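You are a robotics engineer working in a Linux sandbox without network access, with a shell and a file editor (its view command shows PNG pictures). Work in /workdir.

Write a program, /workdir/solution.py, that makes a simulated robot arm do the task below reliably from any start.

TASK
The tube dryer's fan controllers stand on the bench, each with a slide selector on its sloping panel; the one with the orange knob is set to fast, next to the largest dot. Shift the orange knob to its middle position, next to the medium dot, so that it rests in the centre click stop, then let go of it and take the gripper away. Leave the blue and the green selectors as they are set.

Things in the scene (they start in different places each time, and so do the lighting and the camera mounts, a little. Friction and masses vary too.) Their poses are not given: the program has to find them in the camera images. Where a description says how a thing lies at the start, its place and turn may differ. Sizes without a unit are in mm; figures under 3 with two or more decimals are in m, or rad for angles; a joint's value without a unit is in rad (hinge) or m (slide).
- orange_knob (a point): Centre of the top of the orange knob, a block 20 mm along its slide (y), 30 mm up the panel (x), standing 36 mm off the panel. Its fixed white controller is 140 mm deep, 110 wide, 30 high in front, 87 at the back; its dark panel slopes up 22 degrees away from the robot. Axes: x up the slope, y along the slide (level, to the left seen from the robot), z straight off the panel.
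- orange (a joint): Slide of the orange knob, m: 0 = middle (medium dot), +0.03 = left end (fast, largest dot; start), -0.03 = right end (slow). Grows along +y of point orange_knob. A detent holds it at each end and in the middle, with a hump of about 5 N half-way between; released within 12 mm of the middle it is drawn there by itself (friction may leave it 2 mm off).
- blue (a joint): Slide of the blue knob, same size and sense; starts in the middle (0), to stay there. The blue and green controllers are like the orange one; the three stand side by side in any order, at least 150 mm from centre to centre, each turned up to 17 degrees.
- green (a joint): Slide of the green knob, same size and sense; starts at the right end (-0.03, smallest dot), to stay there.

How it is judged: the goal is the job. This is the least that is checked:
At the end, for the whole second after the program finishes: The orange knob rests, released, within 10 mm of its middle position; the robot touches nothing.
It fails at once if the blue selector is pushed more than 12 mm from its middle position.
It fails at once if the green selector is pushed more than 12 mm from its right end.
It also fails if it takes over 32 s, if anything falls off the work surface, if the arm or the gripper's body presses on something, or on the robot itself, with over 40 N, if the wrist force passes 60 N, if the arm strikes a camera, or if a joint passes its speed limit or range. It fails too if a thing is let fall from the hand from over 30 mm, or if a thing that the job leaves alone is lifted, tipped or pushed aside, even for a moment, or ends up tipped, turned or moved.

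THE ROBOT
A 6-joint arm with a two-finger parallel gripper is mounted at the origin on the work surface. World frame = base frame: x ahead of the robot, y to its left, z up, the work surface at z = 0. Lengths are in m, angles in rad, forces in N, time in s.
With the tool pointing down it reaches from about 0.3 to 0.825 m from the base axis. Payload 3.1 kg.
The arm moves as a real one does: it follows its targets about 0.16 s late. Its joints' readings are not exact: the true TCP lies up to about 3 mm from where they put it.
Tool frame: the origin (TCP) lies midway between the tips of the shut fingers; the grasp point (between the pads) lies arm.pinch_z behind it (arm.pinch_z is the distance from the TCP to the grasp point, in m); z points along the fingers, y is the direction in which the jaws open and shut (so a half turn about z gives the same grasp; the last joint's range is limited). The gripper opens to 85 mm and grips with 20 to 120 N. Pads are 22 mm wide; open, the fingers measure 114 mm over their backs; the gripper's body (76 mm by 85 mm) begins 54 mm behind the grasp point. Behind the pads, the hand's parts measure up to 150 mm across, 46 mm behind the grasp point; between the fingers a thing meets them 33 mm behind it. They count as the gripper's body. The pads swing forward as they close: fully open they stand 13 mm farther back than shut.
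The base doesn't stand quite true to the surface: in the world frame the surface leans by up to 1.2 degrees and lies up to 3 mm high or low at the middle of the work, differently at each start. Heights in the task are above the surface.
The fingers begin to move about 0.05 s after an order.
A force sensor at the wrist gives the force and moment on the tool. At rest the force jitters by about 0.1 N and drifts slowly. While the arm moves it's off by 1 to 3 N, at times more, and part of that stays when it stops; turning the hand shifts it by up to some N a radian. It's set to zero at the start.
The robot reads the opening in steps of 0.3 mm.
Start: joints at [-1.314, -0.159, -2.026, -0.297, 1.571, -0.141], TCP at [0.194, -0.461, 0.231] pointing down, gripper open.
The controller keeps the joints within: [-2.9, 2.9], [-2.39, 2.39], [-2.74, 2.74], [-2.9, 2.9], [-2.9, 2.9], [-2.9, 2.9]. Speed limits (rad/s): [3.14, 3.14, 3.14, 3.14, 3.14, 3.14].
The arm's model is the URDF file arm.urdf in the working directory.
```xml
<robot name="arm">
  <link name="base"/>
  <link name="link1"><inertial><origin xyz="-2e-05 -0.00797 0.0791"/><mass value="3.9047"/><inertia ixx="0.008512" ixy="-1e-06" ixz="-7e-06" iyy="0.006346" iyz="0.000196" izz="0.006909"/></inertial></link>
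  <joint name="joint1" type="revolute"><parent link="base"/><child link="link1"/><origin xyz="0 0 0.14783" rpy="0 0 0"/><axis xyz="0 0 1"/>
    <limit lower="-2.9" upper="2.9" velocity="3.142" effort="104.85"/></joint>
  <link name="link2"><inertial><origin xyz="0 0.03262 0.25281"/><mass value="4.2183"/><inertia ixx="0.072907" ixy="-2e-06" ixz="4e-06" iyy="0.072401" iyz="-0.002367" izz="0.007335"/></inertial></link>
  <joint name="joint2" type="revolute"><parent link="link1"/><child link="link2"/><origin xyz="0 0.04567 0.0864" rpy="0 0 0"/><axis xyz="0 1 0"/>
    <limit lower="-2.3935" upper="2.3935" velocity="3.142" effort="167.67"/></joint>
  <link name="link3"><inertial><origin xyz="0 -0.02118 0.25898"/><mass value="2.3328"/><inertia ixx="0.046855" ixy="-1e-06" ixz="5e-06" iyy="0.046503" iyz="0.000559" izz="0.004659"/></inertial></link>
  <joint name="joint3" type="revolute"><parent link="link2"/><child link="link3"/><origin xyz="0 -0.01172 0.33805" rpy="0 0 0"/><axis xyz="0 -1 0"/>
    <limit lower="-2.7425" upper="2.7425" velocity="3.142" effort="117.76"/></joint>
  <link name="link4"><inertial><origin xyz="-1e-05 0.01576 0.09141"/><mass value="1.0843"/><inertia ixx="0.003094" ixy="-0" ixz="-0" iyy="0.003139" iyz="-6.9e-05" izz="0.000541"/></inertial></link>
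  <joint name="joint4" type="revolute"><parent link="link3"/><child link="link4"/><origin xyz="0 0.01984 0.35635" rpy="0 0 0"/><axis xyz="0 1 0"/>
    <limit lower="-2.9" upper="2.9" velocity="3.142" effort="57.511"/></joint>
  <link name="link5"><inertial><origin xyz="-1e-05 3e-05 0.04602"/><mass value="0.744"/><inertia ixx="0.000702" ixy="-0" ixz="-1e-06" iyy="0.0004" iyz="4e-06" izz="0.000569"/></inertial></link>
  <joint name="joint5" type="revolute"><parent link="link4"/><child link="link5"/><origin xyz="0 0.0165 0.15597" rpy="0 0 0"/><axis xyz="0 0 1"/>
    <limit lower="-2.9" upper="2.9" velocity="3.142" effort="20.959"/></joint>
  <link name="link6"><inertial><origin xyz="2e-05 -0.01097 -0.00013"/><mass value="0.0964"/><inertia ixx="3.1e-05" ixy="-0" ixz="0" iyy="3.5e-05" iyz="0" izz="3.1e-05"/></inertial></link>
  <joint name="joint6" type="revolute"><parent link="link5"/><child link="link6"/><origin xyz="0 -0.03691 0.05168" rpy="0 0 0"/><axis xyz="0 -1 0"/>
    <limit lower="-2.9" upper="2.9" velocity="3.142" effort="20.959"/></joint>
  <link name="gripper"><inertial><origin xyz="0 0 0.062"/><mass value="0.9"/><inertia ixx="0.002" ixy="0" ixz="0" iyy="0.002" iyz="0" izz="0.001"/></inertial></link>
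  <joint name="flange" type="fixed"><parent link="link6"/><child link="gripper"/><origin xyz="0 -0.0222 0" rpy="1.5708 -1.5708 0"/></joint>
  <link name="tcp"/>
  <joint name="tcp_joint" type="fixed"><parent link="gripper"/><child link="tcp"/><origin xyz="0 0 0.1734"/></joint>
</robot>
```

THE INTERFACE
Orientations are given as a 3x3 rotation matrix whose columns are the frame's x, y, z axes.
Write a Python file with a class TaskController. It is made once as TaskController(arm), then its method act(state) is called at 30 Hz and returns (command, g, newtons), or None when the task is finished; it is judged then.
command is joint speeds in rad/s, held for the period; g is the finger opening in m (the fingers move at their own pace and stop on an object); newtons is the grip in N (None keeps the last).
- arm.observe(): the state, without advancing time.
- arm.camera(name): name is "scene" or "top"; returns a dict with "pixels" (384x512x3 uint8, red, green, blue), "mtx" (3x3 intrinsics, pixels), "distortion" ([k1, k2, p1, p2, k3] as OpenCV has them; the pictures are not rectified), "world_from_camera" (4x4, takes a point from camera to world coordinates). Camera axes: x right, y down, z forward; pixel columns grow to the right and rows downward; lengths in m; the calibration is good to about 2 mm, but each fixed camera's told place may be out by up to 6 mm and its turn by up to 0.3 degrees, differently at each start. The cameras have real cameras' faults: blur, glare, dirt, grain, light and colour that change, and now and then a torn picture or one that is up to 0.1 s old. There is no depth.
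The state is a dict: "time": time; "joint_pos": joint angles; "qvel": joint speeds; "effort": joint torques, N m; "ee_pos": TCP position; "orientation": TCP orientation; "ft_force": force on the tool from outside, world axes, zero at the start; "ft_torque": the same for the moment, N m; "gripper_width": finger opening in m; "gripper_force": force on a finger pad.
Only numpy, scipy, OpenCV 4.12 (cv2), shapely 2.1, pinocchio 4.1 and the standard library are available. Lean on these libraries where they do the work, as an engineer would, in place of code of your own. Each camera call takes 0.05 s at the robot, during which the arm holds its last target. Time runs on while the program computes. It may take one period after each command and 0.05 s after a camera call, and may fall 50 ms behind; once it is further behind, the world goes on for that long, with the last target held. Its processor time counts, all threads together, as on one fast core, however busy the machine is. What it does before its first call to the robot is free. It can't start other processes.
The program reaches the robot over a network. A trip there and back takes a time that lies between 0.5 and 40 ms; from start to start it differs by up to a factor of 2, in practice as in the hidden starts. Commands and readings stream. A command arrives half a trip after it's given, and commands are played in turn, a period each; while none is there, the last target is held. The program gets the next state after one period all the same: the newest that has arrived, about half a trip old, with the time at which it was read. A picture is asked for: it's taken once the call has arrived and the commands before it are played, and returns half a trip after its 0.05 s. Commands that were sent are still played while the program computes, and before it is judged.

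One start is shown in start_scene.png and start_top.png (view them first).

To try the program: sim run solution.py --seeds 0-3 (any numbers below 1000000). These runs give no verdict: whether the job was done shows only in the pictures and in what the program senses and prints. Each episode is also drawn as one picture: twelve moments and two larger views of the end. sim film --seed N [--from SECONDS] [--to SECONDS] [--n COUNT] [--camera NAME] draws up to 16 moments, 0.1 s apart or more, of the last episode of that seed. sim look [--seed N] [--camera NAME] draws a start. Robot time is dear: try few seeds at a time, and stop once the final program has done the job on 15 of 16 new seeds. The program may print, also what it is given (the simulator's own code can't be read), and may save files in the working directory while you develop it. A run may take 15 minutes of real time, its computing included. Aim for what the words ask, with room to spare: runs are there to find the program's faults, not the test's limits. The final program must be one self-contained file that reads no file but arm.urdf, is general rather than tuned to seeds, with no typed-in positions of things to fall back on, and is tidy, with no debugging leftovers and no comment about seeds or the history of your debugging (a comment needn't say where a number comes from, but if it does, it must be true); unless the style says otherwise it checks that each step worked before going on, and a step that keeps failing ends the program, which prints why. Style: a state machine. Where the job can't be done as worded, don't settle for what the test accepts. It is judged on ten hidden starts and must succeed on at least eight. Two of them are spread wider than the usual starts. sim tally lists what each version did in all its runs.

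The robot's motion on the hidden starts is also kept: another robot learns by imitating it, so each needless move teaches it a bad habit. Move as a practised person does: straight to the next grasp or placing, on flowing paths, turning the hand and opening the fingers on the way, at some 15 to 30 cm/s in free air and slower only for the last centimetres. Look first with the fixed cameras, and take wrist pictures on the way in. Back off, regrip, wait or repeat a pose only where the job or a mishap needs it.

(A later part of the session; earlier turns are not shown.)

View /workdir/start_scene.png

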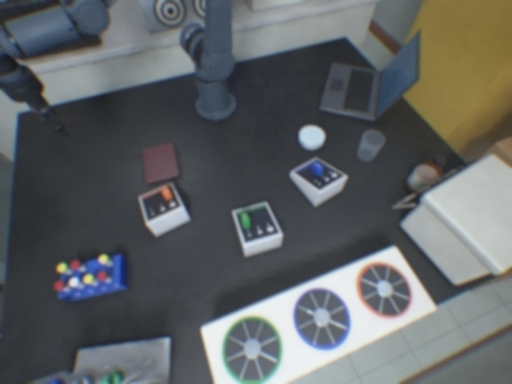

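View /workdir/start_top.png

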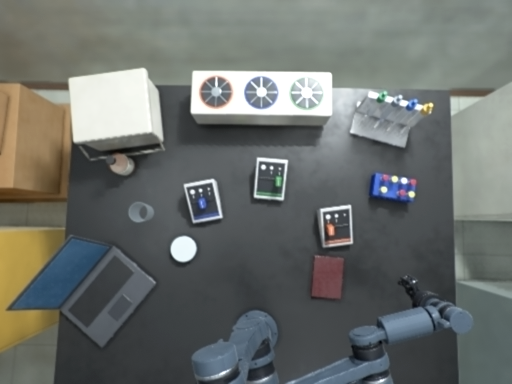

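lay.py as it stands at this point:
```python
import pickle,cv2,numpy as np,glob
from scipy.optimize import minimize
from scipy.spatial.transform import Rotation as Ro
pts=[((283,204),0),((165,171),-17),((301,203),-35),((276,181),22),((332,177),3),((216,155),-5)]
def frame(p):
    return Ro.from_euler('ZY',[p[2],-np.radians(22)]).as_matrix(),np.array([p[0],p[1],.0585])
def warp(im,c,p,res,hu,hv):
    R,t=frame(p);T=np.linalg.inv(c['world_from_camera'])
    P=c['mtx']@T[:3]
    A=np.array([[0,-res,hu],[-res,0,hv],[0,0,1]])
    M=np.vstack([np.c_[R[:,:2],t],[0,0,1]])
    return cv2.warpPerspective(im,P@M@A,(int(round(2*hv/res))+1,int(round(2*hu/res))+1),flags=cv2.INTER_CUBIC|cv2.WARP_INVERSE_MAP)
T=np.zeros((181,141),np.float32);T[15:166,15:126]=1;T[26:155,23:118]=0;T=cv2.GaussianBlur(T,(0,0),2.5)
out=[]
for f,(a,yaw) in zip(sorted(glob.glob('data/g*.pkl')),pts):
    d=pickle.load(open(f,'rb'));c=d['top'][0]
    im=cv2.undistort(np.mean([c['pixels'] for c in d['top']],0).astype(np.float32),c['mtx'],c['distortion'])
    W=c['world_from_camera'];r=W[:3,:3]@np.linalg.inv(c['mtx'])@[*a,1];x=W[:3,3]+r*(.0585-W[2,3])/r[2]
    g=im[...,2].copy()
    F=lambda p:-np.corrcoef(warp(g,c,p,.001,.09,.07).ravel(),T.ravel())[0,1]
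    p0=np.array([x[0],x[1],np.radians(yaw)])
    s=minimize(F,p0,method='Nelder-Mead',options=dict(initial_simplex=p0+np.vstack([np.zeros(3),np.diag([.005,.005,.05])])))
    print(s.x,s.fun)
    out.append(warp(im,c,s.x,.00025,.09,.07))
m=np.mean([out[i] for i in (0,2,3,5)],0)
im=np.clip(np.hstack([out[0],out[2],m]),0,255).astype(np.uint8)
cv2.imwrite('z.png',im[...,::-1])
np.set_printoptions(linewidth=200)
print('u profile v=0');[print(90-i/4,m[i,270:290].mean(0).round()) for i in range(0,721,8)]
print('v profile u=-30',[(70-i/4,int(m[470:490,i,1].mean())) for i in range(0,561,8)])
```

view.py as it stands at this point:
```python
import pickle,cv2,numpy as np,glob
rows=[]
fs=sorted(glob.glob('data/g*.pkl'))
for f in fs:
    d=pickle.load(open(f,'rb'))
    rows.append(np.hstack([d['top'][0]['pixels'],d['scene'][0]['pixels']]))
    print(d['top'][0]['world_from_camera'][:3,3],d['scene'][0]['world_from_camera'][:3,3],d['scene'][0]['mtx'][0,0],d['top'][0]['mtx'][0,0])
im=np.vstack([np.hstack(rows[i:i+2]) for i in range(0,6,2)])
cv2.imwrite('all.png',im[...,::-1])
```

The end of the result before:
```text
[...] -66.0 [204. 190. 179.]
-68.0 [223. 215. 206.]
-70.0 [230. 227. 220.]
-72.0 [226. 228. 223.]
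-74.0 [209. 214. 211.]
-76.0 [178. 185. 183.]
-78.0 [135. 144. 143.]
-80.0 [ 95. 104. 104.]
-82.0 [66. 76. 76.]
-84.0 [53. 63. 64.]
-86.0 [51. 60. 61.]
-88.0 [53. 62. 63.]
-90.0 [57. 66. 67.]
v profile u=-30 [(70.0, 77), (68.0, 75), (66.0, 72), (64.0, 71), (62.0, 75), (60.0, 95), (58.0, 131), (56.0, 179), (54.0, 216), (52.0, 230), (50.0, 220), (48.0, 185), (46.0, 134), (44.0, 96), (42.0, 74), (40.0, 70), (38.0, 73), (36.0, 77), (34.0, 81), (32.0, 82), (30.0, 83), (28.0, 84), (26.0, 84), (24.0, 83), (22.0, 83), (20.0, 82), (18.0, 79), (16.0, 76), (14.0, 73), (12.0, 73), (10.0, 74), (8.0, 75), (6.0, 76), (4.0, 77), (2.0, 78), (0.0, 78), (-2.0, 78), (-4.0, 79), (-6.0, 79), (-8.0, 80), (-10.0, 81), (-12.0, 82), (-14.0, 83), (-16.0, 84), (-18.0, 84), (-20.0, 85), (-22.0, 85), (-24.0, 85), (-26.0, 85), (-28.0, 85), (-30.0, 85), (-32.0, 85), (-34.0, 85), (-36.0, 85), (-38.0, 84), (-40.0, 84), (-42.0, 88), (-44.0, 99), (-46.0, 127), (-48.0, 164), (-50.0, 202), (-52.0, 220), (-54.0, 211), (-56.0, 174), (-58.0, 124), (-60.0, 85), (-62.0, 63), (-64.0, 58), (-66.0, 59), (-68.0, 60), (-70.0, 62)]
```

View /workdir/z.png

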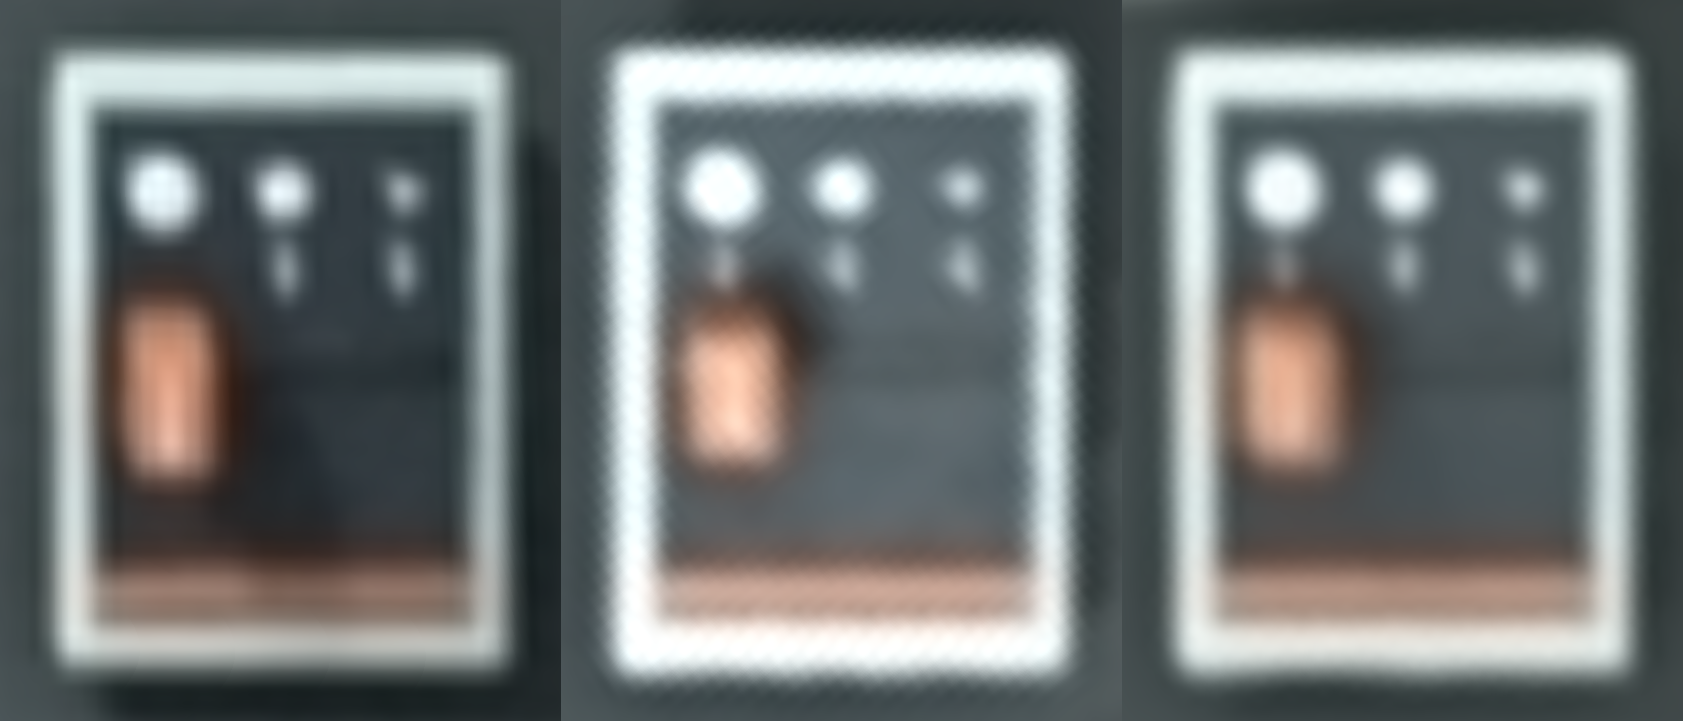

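```bash
cd /workdir; cat > solution.py <<'E'
"""Shift the orange slide selector from "fast" to its middle click stop.

The controller is found by matching a drawing of its face in both fixed cameras.
The hand comes down square to the panel, finds the knob's side by touch, grips it,
slides it one stop and leaves. A last look confirms where the knob rests.
"""
from dataclasses import dataclass

import cv2
import numpy as np
import pinocchio as pin
from scipy.interpolate import BPoly
from scipy.optimize import minimize
from scipy.spatial.transform import Rotation, Slerp

DT = 1 / 30
ARM_LAG = 0.16

# The controller. Panel frame: origin in the middle of the sloping face, x up the
# slope, y along the slide, z off the panel.
SLOPE = np.radians(22)
FACE_HEIGHT = 0.0585
FACE_HALF = np.array([0.0755, 0.055])
KNOB_LENGTH, KNOB_WIDTH, KNOB_HEIGHT = 0.030, 0.020, 0.036
STOP_PITCH = 0.030
FAST, MIDDLE = STOP_PITCH, 0.0

# Vision.
CAMERAS = ("top", "scene")
CELL = 0.002                    # size of a pixel in a straightened view of the face
YAWS = np.radians(np.arange(-60, 61, 8))
REACH = (0.28, 0.90)            # the controller is looked for this far from the base
GOOD_MATCH = 0.6
VIEWS_AGREE = 0.025
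RAY_SIGMA, HEIGHT_SIGMA = 0.004, 0.004
IN_STOP = 0.006

# Motion.
TRAVEL_SPEED, NEAR_SPEED, ACCELERATION = 0.28, 0.08, 0.6
MAX_JOINT_SPEED = 2.0
TIP_HEIGHT = 0.016              # of the shut fingertips over the panel, at the grasp
ENTRY_HEIGHT = 0.055            # below this the hand moves along the panel's normal
CLEAR_HEIGHT = 0.125
OPENING = 0.054
CLOSING_SPEED = 0.05
GRIP_FORCE = 20.0
TOUCH_FORCE, BUMP_FORCE, JAM_FORCE = 1.0, 12.0, 25.0
MAX_LOOKS, MAX_TRIES = 4, 3


# ---------------------------------------------------------------- vision

def panel_pose(x, y, yaw, z=FACE_HEIGHT):
    return pin.SE3(Rotation.from_euler("ZY", [yaw, -SLOPE]).as_matrix(), np.array([x, y, z]))


def features(rgb):
    """Brightness and orangeness of a float RGB picture."""
    return cv2.transform(rgb, np.array([[1 / 3, 1 / 3, 1 / 3], [1, -0.6, -0.4]]))


def draw_face(eye, slide):
    """Features of the face as seen from eye (panel frame), laid flat on the panel."""
    white, dark, orange = (0.9, 0.9, 0.9), (0.25, 0.25, 0.25), (0.9, 0.5, 0.3)
    fine, shift = 4, 4
    rows, cols = 2 * (FACE_HALF / CELL).astype(int) + 1
    image = np.full((rows * fine, cols * fine, 3), white, np.float32)

    def patch(points, colour):
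        pixels = (np.array([cols, rows]) / 2 - np.asarray(points)[:, ::-1] / CELL) * fine - 0.5
        hull = cv2.convexHull(np.round(pixels * 2 ** shift).astype(np.int32))
        cv2.fillConvexPoly(image, hull, colour, shift=shift)

    def bar(x0, x1, y0, y1):
        return np.array([(x, y) for x in (x0, x1) for y in (y0, y1)])

    patch(bar(-0.065, 0.065, -0.047, 0.047), dark)
    patch(bar(-0.061, -0.053, -0.047, 0.047), orange)
    angles = np.linspace(0, 2 * np.pi, 16, endpoint=False)
    for y, radius in ((STOP_PITCH, 0.0085), (0, 0.006), (-STOP_PITCH, 0.0035)):
        patch([0.043, y] + radius * np.c_[np.cos(angles), np.sin(angles)], white)
        patch(bar(0.018, 0.030, y - 0.001, y + 0.001), white)
    foot = bar(-KNOB_LENGTH / 2, KNOB_LENGTH / 2, slide - KNOB_WIDTH / 2, slide + KNOB_WIDTH / 2)
    top = eye[:2] + (foot - eye[:2]) * eye[2] / (eye[2] - KNOB_HEIGHT)
    patch(np.vstack([foot, top]), orange)
    image = cv2.resize(image, (cols, rows), interpolation=cv2.INTER_AREA)
    return features(cv2.GaussianBlur(image, (0, 0), 1.4))


def likeness(picture, drawing):
    """Normalised correlation at every offset, averaged over the two features."""
    return sum(cv2.matchTemplate(a, b, cv2.TM_CCOEFF_NORMED)
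               for a, b in zip(cv2.split(picture), cv2.split(drawing))) / 2


@dataclass
class Match:
    """Where one camera sees the face, taking it to be at its nominal height."""
    place: np.ndarray           # x, y, yaw
    score: float
    eye: np.ndarray

    @property
    def pose(self):
        return panel_pose(*self.place)


class View:
    """An undistorted picture from a fixed camera; a median of shots rejects torn ones."""

    def __init__(self, shots):
        shot = shots[0]
        rgb = np.median([s["pixels"] for s in shots], axis=0).astype(np.float32) / 255
        self.image = features(cv2.undistort(rgb, shot["mtx"], np.asarray(shot["distortion"])))
        world_from_camera = np.asarray(shot["world_from_camera"])
        self.eye = world_from_camera[:3, 3]
        self.projection = shot["mtx"] @ np.linalg.inv(world_from_camera)[:3]

    def straighten(self, pose, margin=0):
        """The picture laid flat on the panel at pose, with margin cells around the face."""
        rows, cols = (FACE_HALF / CELL).astype(int) + margin
        panel_from_cell = np.array([[0, -CELL, rows * CELL], [-CELL, 0, cols * CELL], [0, 0, 0], [0, 0, 1]])
        return cv2.warpPerspective(self.image, self.projection @ pose.homogeneous @ panel_from_cell,
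                                   (2 * cols + 1, 2 * rows + 1), flags=cv2.INTER_LINEAR | cv2.WARP_INVERSE_MAP)

    def drawing(self, pose, slide):
        return draw_face(pose.actInv(self.eye), slide)

    def orange_spots(self, count=8):
        """The most orange knob-sized spots within reach, as points at the knob's height."""
        orange = self.image[..., 1]
        spots = cv2.GaussianBlur(orange, (0, 0), 2) - cv2.GaussianBlur(orange, (0, 0), 6)
        rows, cols = np.nonzero((spots == cv2.dilate(spots, np.ones((7, 7)))) & (spots > 0.01))
        order = np.argsort(-spots[rows, cols])
        rays = np.c_[cols, rows, np.ones(len(rows))][order] @ np.linalg.inv(self.projection[:, :3]).T
        points = self.eye + rays * (FACE_HEIGHT + 0.7 * KNOB_HEIGHT - self.eye[2]) / rays[:, 2:]
        radius = np.hypot(points[:, 0], points[:, 1])
        return points[(radius > REACH[0]) & (radius < REACH[1]) & (points[:, 0] > 0)][:count]

    def search(self, knobs, slide):
        """The best match of the face with its knob near one of the given points."""
        margin = 10
        best_score, best_place = -1.0, None
        for knob in knobs:
            for yaw in YAWS:
                pose = panel_pose(0, 0, yaw)
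                offset = pose.rotation @ [0, slide, 0.7 * KNOB_HEIGHT]
                pose.translation[:2] = knob[:2] - offset[:2]
                scores = likeness(self.straighten(pose, margin), self.drawing(pose, slide))
                _, score, _, (col, row) = cv2.minMaxLoc(scores)
                if score > best_score:
                    centre = pose.act(np.array([margin - row, margin - col, 0]) * CELL)
                    centre += (centre - self.eye) * (FACE_HEIGHT - centre[2]) / (centre[2] - self.eye[2])
                    best_score, best_place = score, np.array([centre[0], centre[1], yaw])
        return None if best_place is None else self.refine(best_place, slide)

    def refine(self, place, slide):
        drawing = self.drawing(panel_pose(*place), slide)
        simplex = place + np.vstack([np.zeros(3), np.diag([0.003, 0.003, 0.05])])
        fit = minimize(lambda p: -likeness(self.straighten(panel_pose(*p)), drawing).item(), place,
                       method="Nelder-Mead", options={"initial_simplex": simplex, "xatol": 3e-4, "fatol": 1e-3})
        return Match(fit.x, -fit.fun, self.eye)

    def read_slide(self, match):
        """The knob's position along the slide of a matched face, and the score of that reading."""
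        pose = match.pose
        picture = self.straighten(pose)
        slides = np.arange(-STOP_PITCH - 0.004, STOP_PITCH + 0.0045, 0.001)
        scores = [likeness(picture, self.drawing(pose, s)).item() for s in slides]
        return slides[np.argmax(scores)], max(scores)


def fuse(matches):
    """The panel pose nearest to the cameras' lines of sight and to the nominal height."""
    weights = np.diag([0, 0, HEIGHT_SIGMA ** -2])
    total = weights @ [0, 0, FACE_HEIGHT]
    for match in matches:
        ray = match.pose.translation - match.eye
        across = (np.eye(3) - np.outer(ray, ray) / (ray @ ray)) / RAY_SIGMA ** 2
        weights = weights + across
        total = total + across @ match.eye
    x, y, z = np.linalg.solve(weights, total)
    return panel_pose(x, y, np.mean([m.place[2] for m in matches]), z)


def find_controller(views):
    """Good matches of the orange controller by camera name; if two disagree, the better one."""
    found = {name: view.search(view.orange_spots(), FAST) for name, view in views.items()}
    found = {name: m for name, m in found.items() if m is not None and m.score > GOOD_MATCH}
    if not found:
        return {}
    best = max(found.values(), key=lambda m: m.score)

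    def agrees(match):
        gap = match.place - best.place
        return match.score > GOOD_MATCH and np.hypot(*gap[:2]) < VIEWS_AGREE and abs(gap[2]) < 0.1

    for name, view in views.items():
        if name not in found or not agrees(found[name]):
            found[name] = view.search([best.pose.act(np.array([0, FAST, 0.7 * KNOB_HEIGHT]))], FAST)
    return {name: m for name, m in found.items() if agrees(m)}


# ---------------------------------------------------------------- motion

def ease(fraction):
    return 0.5 - 0.5 * np.cos(np.pi * np.clip(fraction, 0, 1))


class Move:
    """Tool poses in time along a path, from rest to rest; the turn ends at turned_by of its length."""

    def __init__(self, points, rotations, speeds, turned_by=1.0):
        self.points = points
        steps = np.maximum(np.linalg.norm(np.diff(points, axis=0), axis=1), 1e-9)
        length = np.r_[0, np.cumsum(steps)]
        limit = np.broadcast_to(speeds, length.shape) ** 2 * np.r_[0, np.ones(len(steps) - 1), 0]
        speed = np.sqrt(np.min(limit + 2 * ACCELERATION * abs(length[:, None] - length), axis=1))
        self.times = np.r_[0, np.cumsum(2 * steps / (speed[1:] + speed[:-1]))]
        self.duration = self.times[-1]
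        self.turn_time = np.interp(turned_by * length[-1], length, self.times)
        self.turn = Slerp([0, 1], Rotation.from_matrix(rotations))

    @classmethod
    def straight(cls, start, end, speed):
        points = start.translation + np.outer(ease(np.linspace(0, 1, 60)), end.translation - start.translation)
        return cls(points, [start.rotation, end.rotation], speed)

    @classmethod
    def swoop(cls, start, grasp):
        """An arc over the bench that runs into a slow, straight entry along the fingers."""
        back = -grasp.rotation[:, 2]
        entry = grasp.translation + (ENTRY_HEIGHT - TIP_HEIGHT) * back
        rise = min(0.14, 0.5 * np.linalg.norm(entry - start.translation))
        knots = np.array([start.translation, entry + 1.3 * rise * back, entry + 0.6 * rise * back, entry])
        arc = BPoly(knots[:, None], [0, 1])(ease(np.linspace(0, 1, 200)))
        points = np.vstack([arc, np.linspace(entry, grasp.translation, 40)[1:]])
        to_go = np.linalg.norm(points - grasp.translation, axis=1)
        speeds = np.interp(to_go, [0.035, 0.16], [NEAR_SPEED, TRAVEL_SPEED])
        return cls(points, [start.rotation, grasp.rotation], speeds, turned_by=0.85)

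    def at(self, time):
        position = np.array([np.interp(time, self.times, axis) for axis in self.points.T])
        return pin.SE3(self.turn(ease(time / self.turn_time)).as_matrix(), position)


class Servo:
    """Turns tool poses into joint speeds, keeping track of the arm's joint target."""

    def __init__(self, joints):
        self.model = pin.buildModelFromUrdf("arm.urdf")
        self.data = self.model.createData()
        self.tcp = self.model.getFrameId("tcp")
        self.joints = np.array(joints)

    def pose(self, joints):
        pin.framesForwardKinematics(self.model, self.data, joints)
        return self.data.oMf[self.tcp].copy()

    def speeds_to(self, pose):
        q = self.joints.copy()
        for _ in range(3):
            error = pin.log6(self.pose(q).actInv(pose)).vector
            jacobian = pin.computeFrameJacobian(self.model, self.data, q, self.tcp)
            q += np.linalg.solve(jacobian.T @ jacobian + 1e-5 * np.eye(6), jacobian.T @ error)
        q = np.clip(q, self.model.lowerPositionLimit + 0.03, self.model.upperPositionLimit - 0.03)
        speeds = (q - self.joints) / DT
        speeds /= max(1.0, np.abs(speeds).max() / MAX_JOINT_SPEED)
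        self.joints += speeds * DT
        return speeds


# ---------------------------------------------------------------- the task

class TaskController:
    """A state machine: look, approach, feel, grip, slide, release, withdraw, check.

    Each state is a method that runs once a period and returns the next state, or None to stay.
    """

    def __init__(self, arm):
        cv2.setNumThreads(1)
        self.arm = arm
        self.servo = Servo(arm.observe()["joint_pos"])
        self.target = self.servo.pose(self.servo.joints)
        self.opening = None
        self.state, self.ticks = self.look, 0
        self.move = None
        self.matches = {}
        self.panel = None
        self.knob = FAST        # where along the panel's y the hand expects the knob
        self.setting = FAST     # where on its slide the knob was last seen
        self.rest_force = np.zeros(3)
        self.touch_width = OPENING
        self.tries = 0
        self.trouble = None

    def act(self, state):
        if self.opening is None:
            self.opening = state["gripper_width"]
        while (following := self.state(state)) is not None:
            self.state, self.ticks = following, 0
        if self.state == self.finished:
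            return None
        self.ticks += 1
        return self.servo.speeds_to(self.target), self.opening, GRIP_FORCE

    # ---- helpers

    @property
    def elapsed(self):
        """Time in this state at the end of the present period."""
        return (self.ticks + 1) * DT

    def follow(self, settle):
        """Advance along the present move; true once it has been over for settle seconds."""
        self.target = self.move.at(self.elapsed)
        return self.elapsed > self.move.duration + settle

    def hand_pose(self, slide, height):
        """The hand square to the panel with its jaws along the slide."""
        return self.panel * pin.SE3(np.diag([1.0, -1.0, -1.0]), np.array([0, slide, height]))

    def force(self, state):
        """Force on the hand in the panel frame, beyond what was last read free of contact."""
        return self.panel.rotation.T @ (state["ft_force"] - self.rest_force)

    def photograph(self, name):
        return View([self.arm.camera(name) for _ in range(3)])

    def mishap(self, reason):
        print(f"Backing off: {reason}.")
        self.trouble = reason
        return self.release

    def give_up(self, reason):
        print(f"Giving up: {reason}.")
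        return self.finished

    # ---- states

    def look(self, state):
        self.matches = find_controller({name: self.photograph(name) for name in CAMERAS})
        last_look = self.ticks + 1 >= MAX_LOOKS
        if len(self.matches) == len(CAMERAS) or (self.matches and last_look):
            self.panel = fuse(self.matches.values())
            return self.approach
        if last_look:
            return self.give_up("the orange controller was not found in the pictures")
        return None

    def approach(self, state):
        if self.ticks == 0:
            self.tries += 1
            self.trouble = None
            self.move = Move.swoop(self.target, self.hand_pose(self.knob, TIP_HEIGHT))
        self.opening = max(OPENING, self.opening - CLOSING_SPEED * DT)
        if self.panel.actInv(state["ee_pos"])[2] > ENTRY_HEIGHT + 0.02:
            self.rest_force += 0.2 * (state["ft_force"] - self.rest_force)
        if np.linalg.norm(self.force(state)) > BUMP_FORCE:
            return self.mishap("the hand met something on its way in")
        return self.feel if self.follow(settle=ARM_LAG + 0.05) else None

    def feel(self, state):
        """Close until one finger touches the knob, which tells where the knob's centre is."""
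        if self.ticks < 3:
            self.rest_force += (state["ft_force"] - self.rest_force) / (self.ticks + 1)
        self.opening = max(0.0, self.opening - CLOSING_SPEED * DT)
        sideways = self.force(state)[1]
        gap = (state["gripper_width"] - KNOB_WIDTH) / 2
        if abs(sideways) > TOUCH_FORCE or gap < 0.0005:
            self.knob += np.sign(sideways) * max(gap, 0.0)
            self.touch_width = state["gripper_width"]
            return self.grip
        if self.elapsed > 2.0:
            return self.mishap("the fingers did not close")
        return None

    def grip(self, state):
        """Centre the hand on the knob while the fingers close in step with it."""
        if self.ticks == 0:
            self.move = Move.straight(self.target, self.hand_pose(self.knob, TIP_HEIGHT), 0.04)
        centred = self.follow(settle=ARM_LAG + 0.1)
        progress = (self.elapsed - ARM_LAG + 0.05) / max(self.move.duration, DT)
        self.opening = self.touch_width + (KNOB_WIDTH - self.touch_width) * ease(progress)
        if progress >= 1:
            self.opening = KNOB_WIDTH - 0.008
        if np.linalg.norm(self.force(state)) > JAM_FORCE:
            return self.mishap("the grip loaded the wrist")
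        if centred and self.holding(state):
            return self.slide
        if self.elapsed > self.move.duration + 1.2:
            return self.mishap("the knob is not between the fingers")
        return None

    @staticmethod
    def holding(state):
        return abs(state["gripper_width"] - KNOB_WIDTH) < 0.004 and state["gripper_force"] > 0.3 * GRIP_FORCE

    def slide(self, state):
        if self.ticks == 0:
            end = self.hand_pose(self.knob + MIDDLE - self.setting, TIP_HEIGHT)
            self.move = Move.straight(self.target, end, 0.05)
        if np.linalg.norm(self.force(state)) > JAM_FORCE:
            return self.mishap("the slide jammed")
        if state["gripper_width"] < KNOB_WIDTH - 0.005:
            return self.mishap("the knob slipped from the fingers")
        return self.release if self.follow(settle=ARM_LAG + 0.05) else None

    def release(self, state):
        if self.ticks == 0 and self.trouble:
            self.target = self.servo.pose(state["joint_pos"])
        self.opening = OPENING
        if state["gripper_width"] > KNOB_WIDTH + 0.012:
            return self.withdraw
        if self.elapsed > 1.5:
            return self.give_up("the fingers did not open")
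        return None

    def withdraw(self, state):
        if self.ticks == 0:
            lift = max(CLEAR_HEIGHT - self.panel.actInv(self.target.translation)[2], 0.03)
            end = pin.SE3(self.target.rotation, self.target.translation + lift * self.panel.rotation[:, 2])
            self.move = Move.straight(self.target, end, 0.2)
        return self.check if self.follow(settle=ARM_LAG) else None

    def check(self, state):
        """Read the knob's setting in the camera that sees it best past the hand."""
        readings = []
        for name, match in self.matches.items():
            readings.append(self.photograph(name).read_slide(match))
        setting, score = max(readings, key=lambda reading: reading[1])
        if score < GOOD_MATCH:
            if self.ticks + 1 < MAX_LOOKS:
                return None
            return self.give_up("the knob cannot be seen, so its setting is unconfirmed")
        if abs(setting - MIDDLE) < IN_STOP:
            print(f"Done: the orange knob rests {1000 * setting:+.0f} mm from the middle.")
            return self.finished
        if self.tries >= MAX_TRIES:
            return self.give_up(self.trouble or "the knob does not stay in the middle")
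        self.knob = self.setting = setting
        return self.approach

    def finished(self, state):
        return None
E
cat > off.py <<'E'
import pickle,cv2,numpy as np,glob,time,sys
import solution as S
cv2.setNumThreads(1)
np.set_printoptions(precision=4,suppress=True,linewidth=200)
ims=[]
for f in sorted(glob.glob(sys.argv[1])):
    d=pickle.load(open(f,'rb'));t=time.process_time()
    V={n:S.View(d[n]) for n in S.CAMERAS};t1=time.process_time()
    M=S.find_controller(V);t2=time.process_time()
    print(f,'%.2f %.2f'%(t1-t,t2-t1),S.fuse(M.values()).translation)
    col=[]
    for n,m in M.items():
        print('   ',n,m.place,'%.2f'%m.score,np.array(V[n].read_slide(m)))
        a=V[n].straighten(m.pose);b=V[n].drawing(m.pose,.03)
        col.append(np.hstack([a[...,0],b[...,0],a[...,1]*2+.3,b[...,1]*1.5+.3]))
    ims.append(np.hstack(col))
cv2.imwrite('z.png',cv2.resize(np.clip(np.vstack(ims[:6])*255,0,255).astype(np.uint8),None,fx=3,fy=3))
E
python3 off.py 'data/g*.pkl'
```

View /workdir/z.png

```text
data/g00.pkl 0.03 0.46 [ 0.4663 -0.0943  0.0583]
    top [ 0.4655 -0.0959  0.0279] 0.91 [0.029  0.9088]
    scene [ 0.4675 -0.0928  0.0456] 0.88 [0.03   0.8775]
data/g01.pkl 0.03 0.45 [0.5964 0.3207 0.0614]
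    top [ 0.6013  0.3203 -0.2912] 0.91 [0.029  0.9116]
    scene [ 0.5899  0.3255 -0.2884] 0.83 [0.033  0.8374]
data/g02.pkl 0.02 0.43 [ 0.4814 -0.1813  0.061 ]
    top [ 0.486  -0.1803 -0.6188] 0.92 [0.028  0.9206]
    scene [ 0.4743 -0.1827 -0.6   ] 0.89 [0.029  0.8908]
data/g03.pkl 0.03 0.43 [ 0.566  -0.0908  0.0557]
    top [ 0.5625 -0.0852  0.3803] 0.92 [0.029  0.9181]
    scene [ 0.5712 -0.0967  0.3876] 0.89 [0.03   0.8919]
data/g04.pkl 0.03 0.44 [ 0.5661 -0.307   0.0571]
    top [ 0.5637 -0.3038  0.0653] 0.92 [0.029  0.9171]
    scene [ 0.5689 -0.3094  0.0875] 0.89 [0.029  0.8873]
data/g05.pkl 0.02 0.44 [0.6682 0.1529 0.0594]
    top [ 0.6704  0.1535 -0.1005] 0.91 [0.031  0.9086]
    scene [ 0.6658  0.1531 -0.0966] 0.89 [0.031  0.8902]
```

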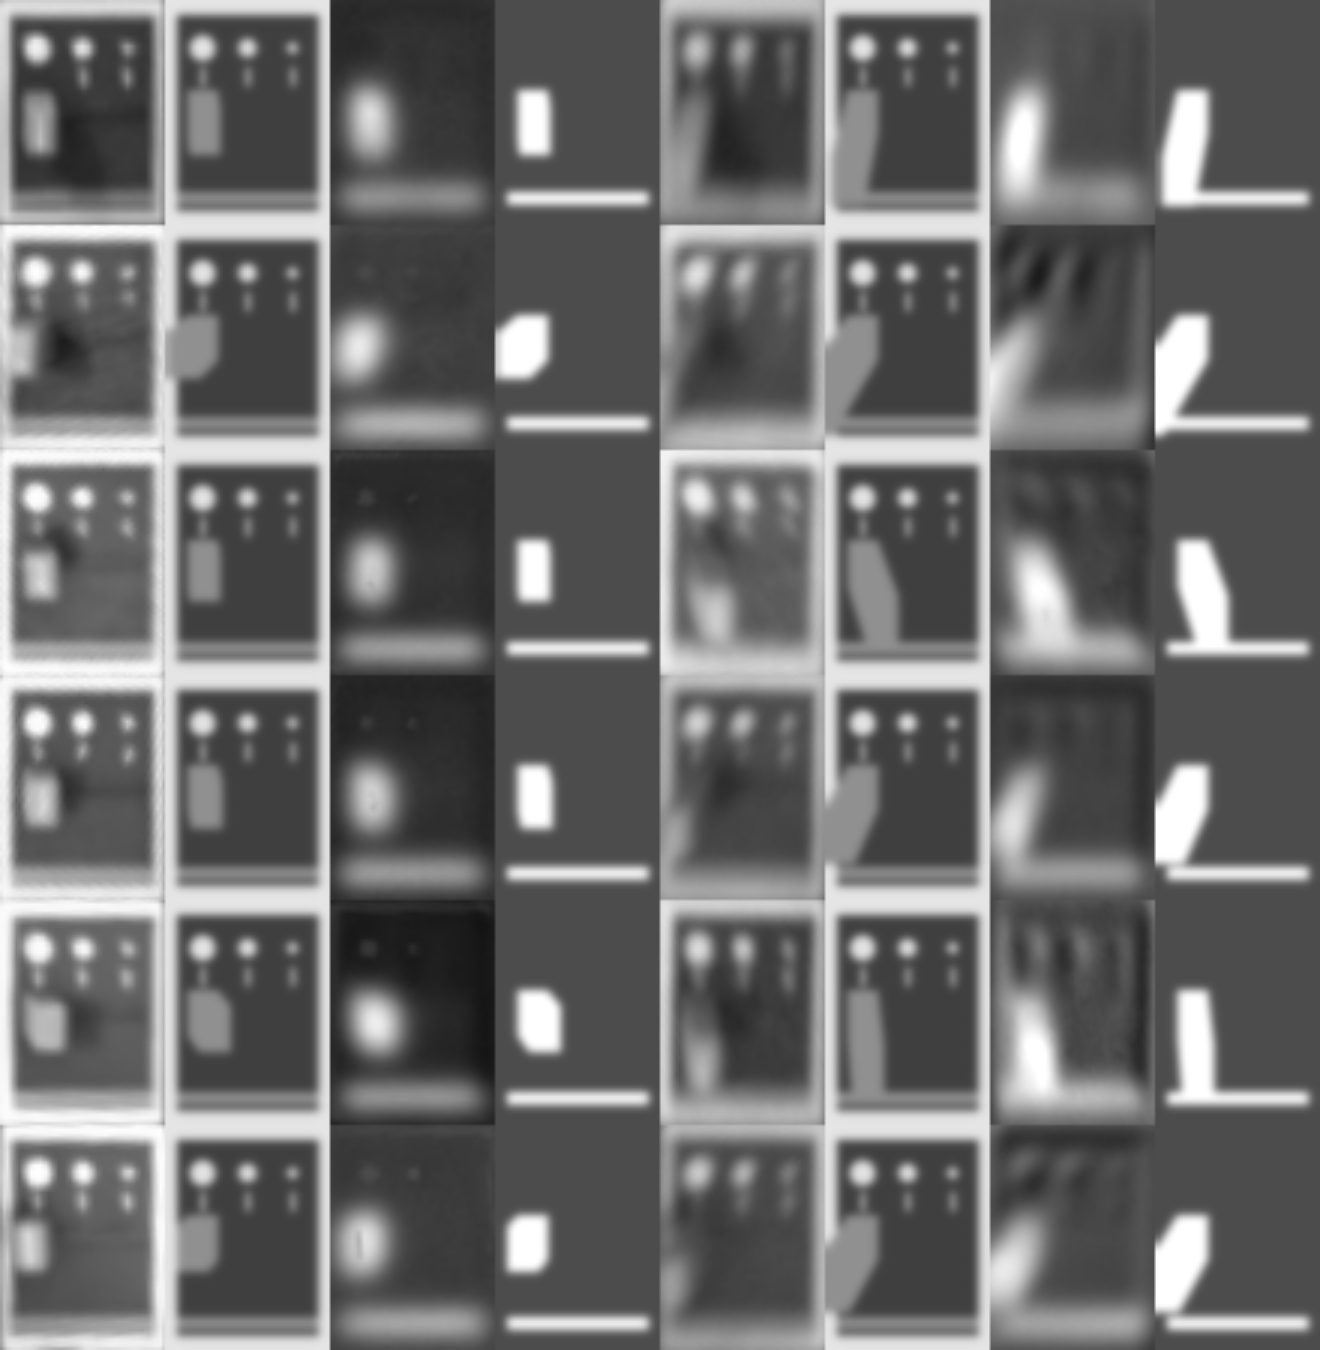

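```bash
cd /workdir; cat > v3.py <<'E'
import pickle,cv2,numpy as np
r=[]
for f in ('g01','g04'):
    d=pickle.load(open(f'data/{f}.pkl','rb'))
    a=np.mean([c['pixels'] for c in d['top']],0).astype(np.uint8)[60:240,40:220]
    b=np.mean([c['pixels'] for c in d['scene']],0).astype(np.uint8)[100:280,332:512]
    r.append(cv2.resize(np.hstack([a,b]),None,fx=5,fy=5,interpolation=cv2.INTER_CUBIC))
cv2.imwrite('z.png',np.vstack(r)[...,::-1])
E
python3 v3.py
```

View /workdir/z.png

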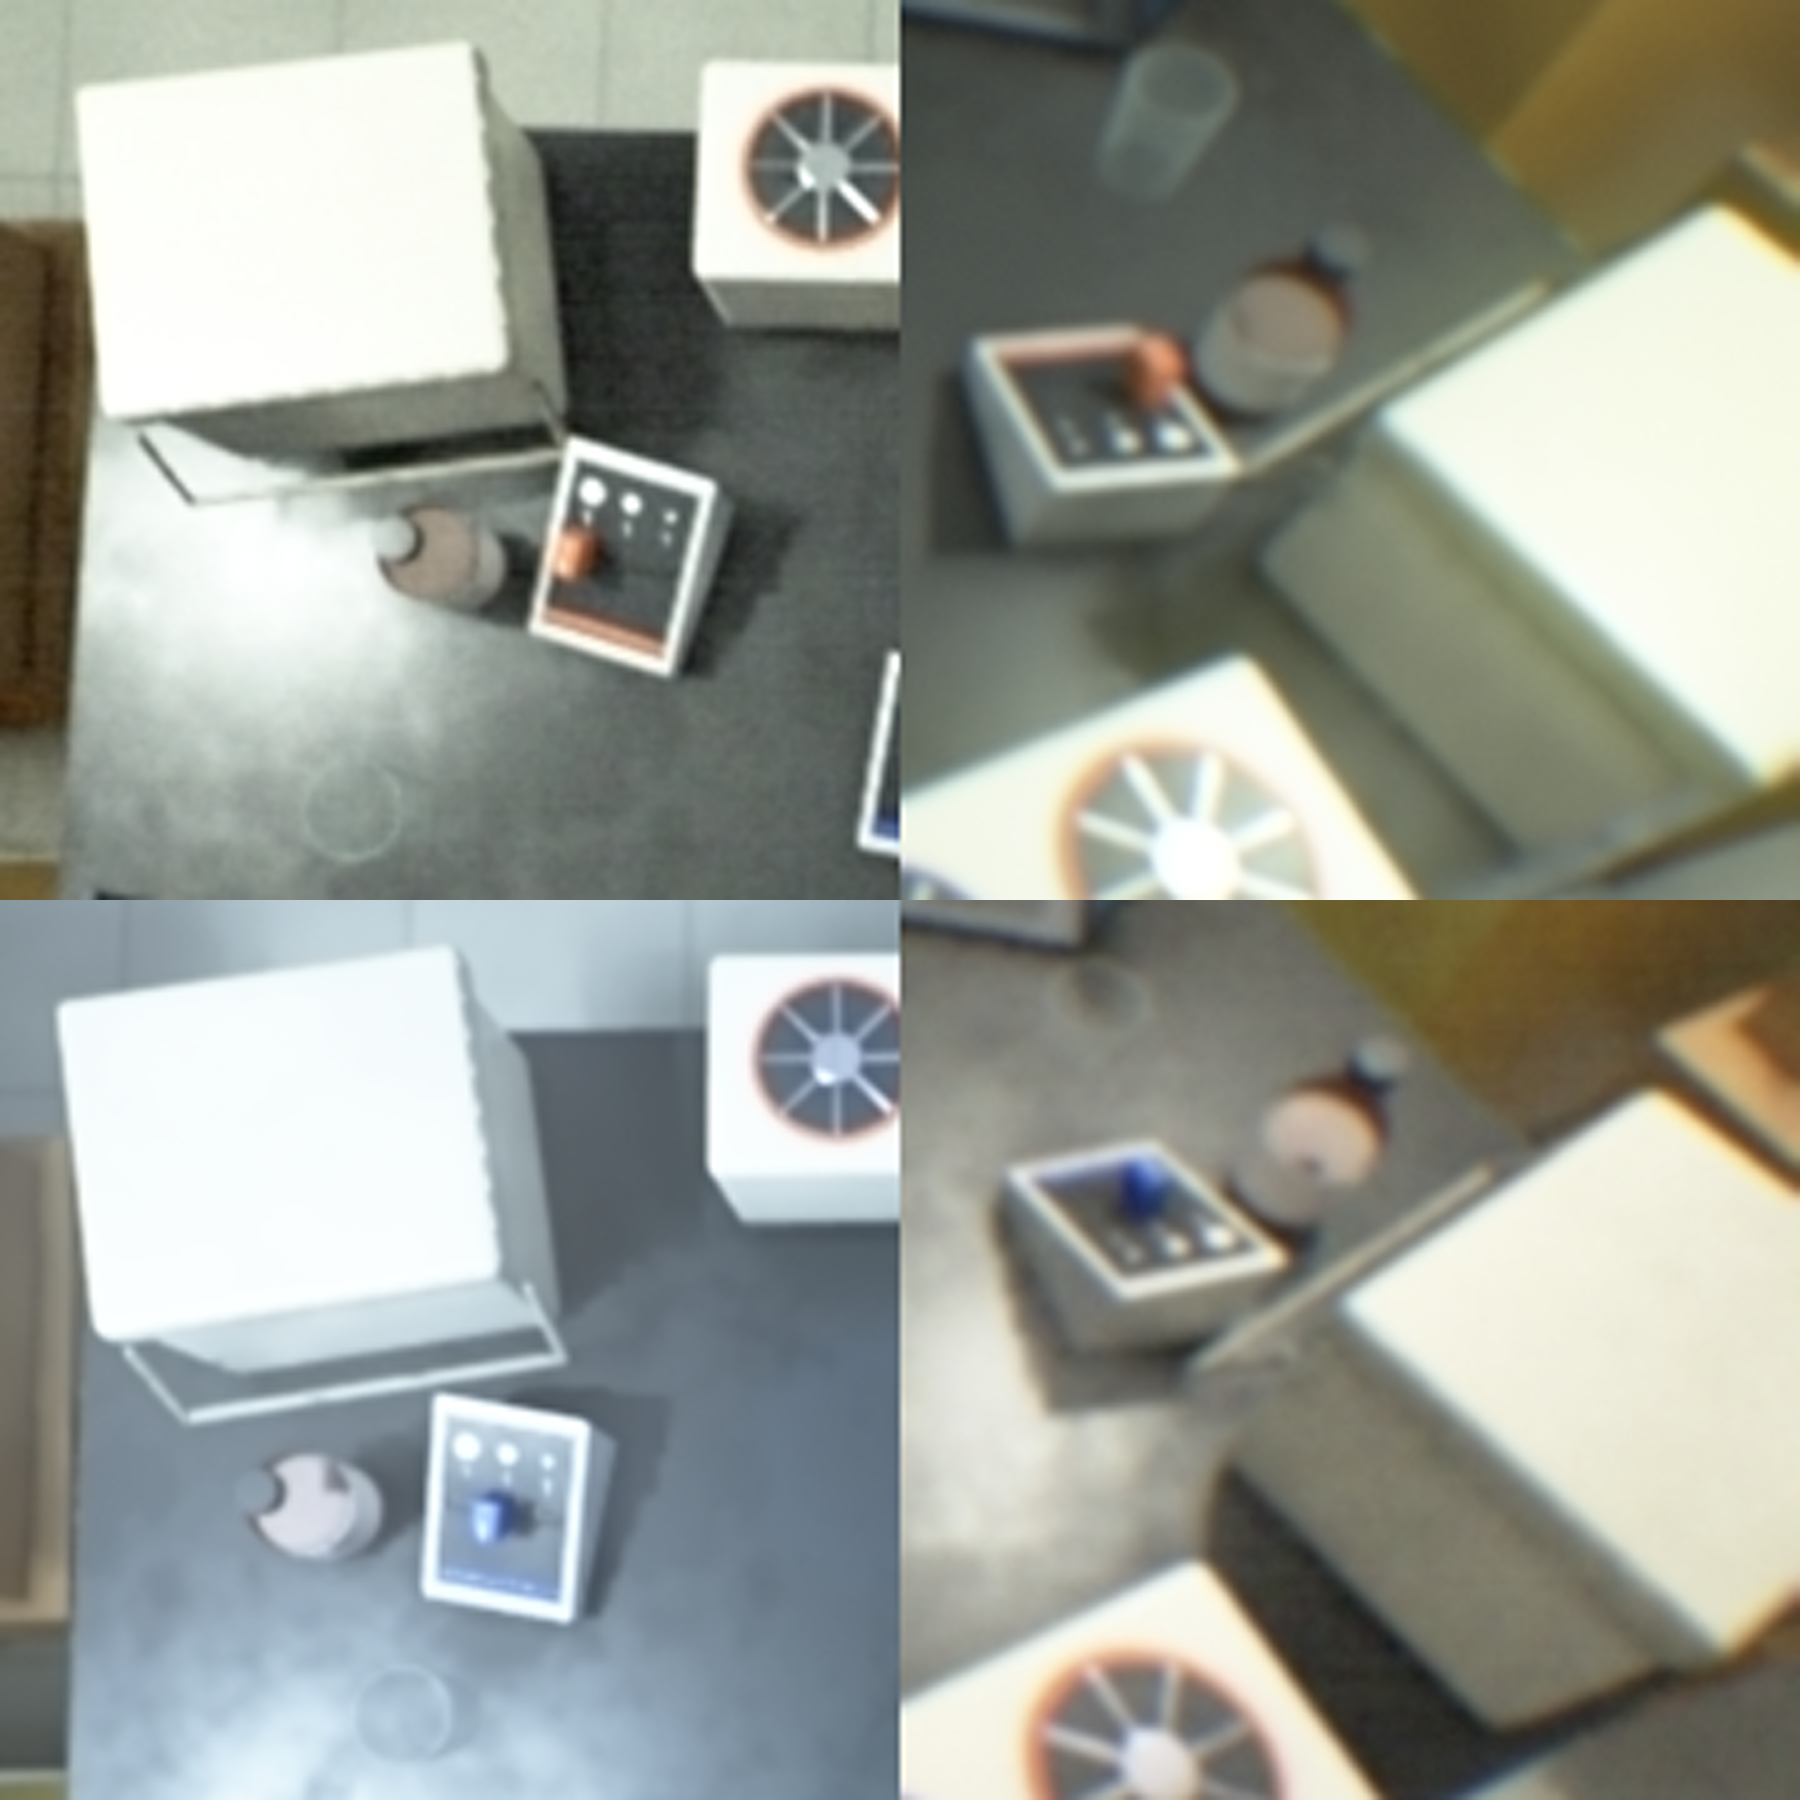

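```bash
cd /workdir; cat > tri.py <<'E'
import pickle,cv2,numpy as np
import solution as S
np.set_printoptions(precision=3,suppress=True)
def tri(d,a,b,row):
    A=0;B=0
    for n,p in(('top',(40+a[0]/5-.4,60+(a[1]-900*row)/5-.4)),('scene',(332+(b[0]-900)/5-.4,100+(b[1]-900*row)/5-.4))):
        c=d[n][0];u=cv2.undistortPoints(np.array([[p]],float),c['mtx'],c['distortion'])[0,0]
        W=c['world_from_camera'];r=W[:3,:3]@[*u,1];r/=np.linalg.norm(r);P=np.eye(3)-np.outer(r,r);A=A+P;B=B+P@W[:3,3]
    return np.linalg.solve(A,B)
d=pickle.load(open('data/g01.pkl','rb'))
P=S.panel_pose(.5964,.3207,-.29)
for n,a,b in(('cap',(390,535),(1340,245)),('handle',(562,450),(1235,475)),('handle2',(192,502),(1545,285)),('oven',(507,365),(1383,415)),('dryer',(697,275),(1245,655)),('glass',(352,810),(1188,82)),('knob',(570,555),(1160,355))):
    p=tri(d,a,b,0);print(n,p,P.actInv(p))
d=pickle.load(open('data/g04.pkl','rb'))
for n,a,b in(('cap',(255,1495),(1385,1055)),('handle',(565,1358),(1195,1365)),('knob',(487,1520),(1145,1180))):
    print(n,tri(d,a,b,1))
E
python3 tri.py
```

```text
cap [0.596 0.446 0.167] [0.007 0.12  0.114]
handle [0.676 0.357 0.084] [ 0.071  0.058 -0.001]
handle2 [0.634 0.627 0.084] [-0.039  0.304  0.043]
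oven [0.709 0.364 0.199] [0.141 0.073 0.095]
dryer [0.786 0.247 0.157] [ 0.224 -0.016  0.015]
glass [0.413 0.49  0.108] [-0.19  0.11  0.13]
knob [0.596 0.343 0.11 ] [0.013 0.021 0.05 ]
cap [0.562 0.538 0.159]
handle [0.671 0.354 0.072]
knob [0.549 0.402 0.087]
```

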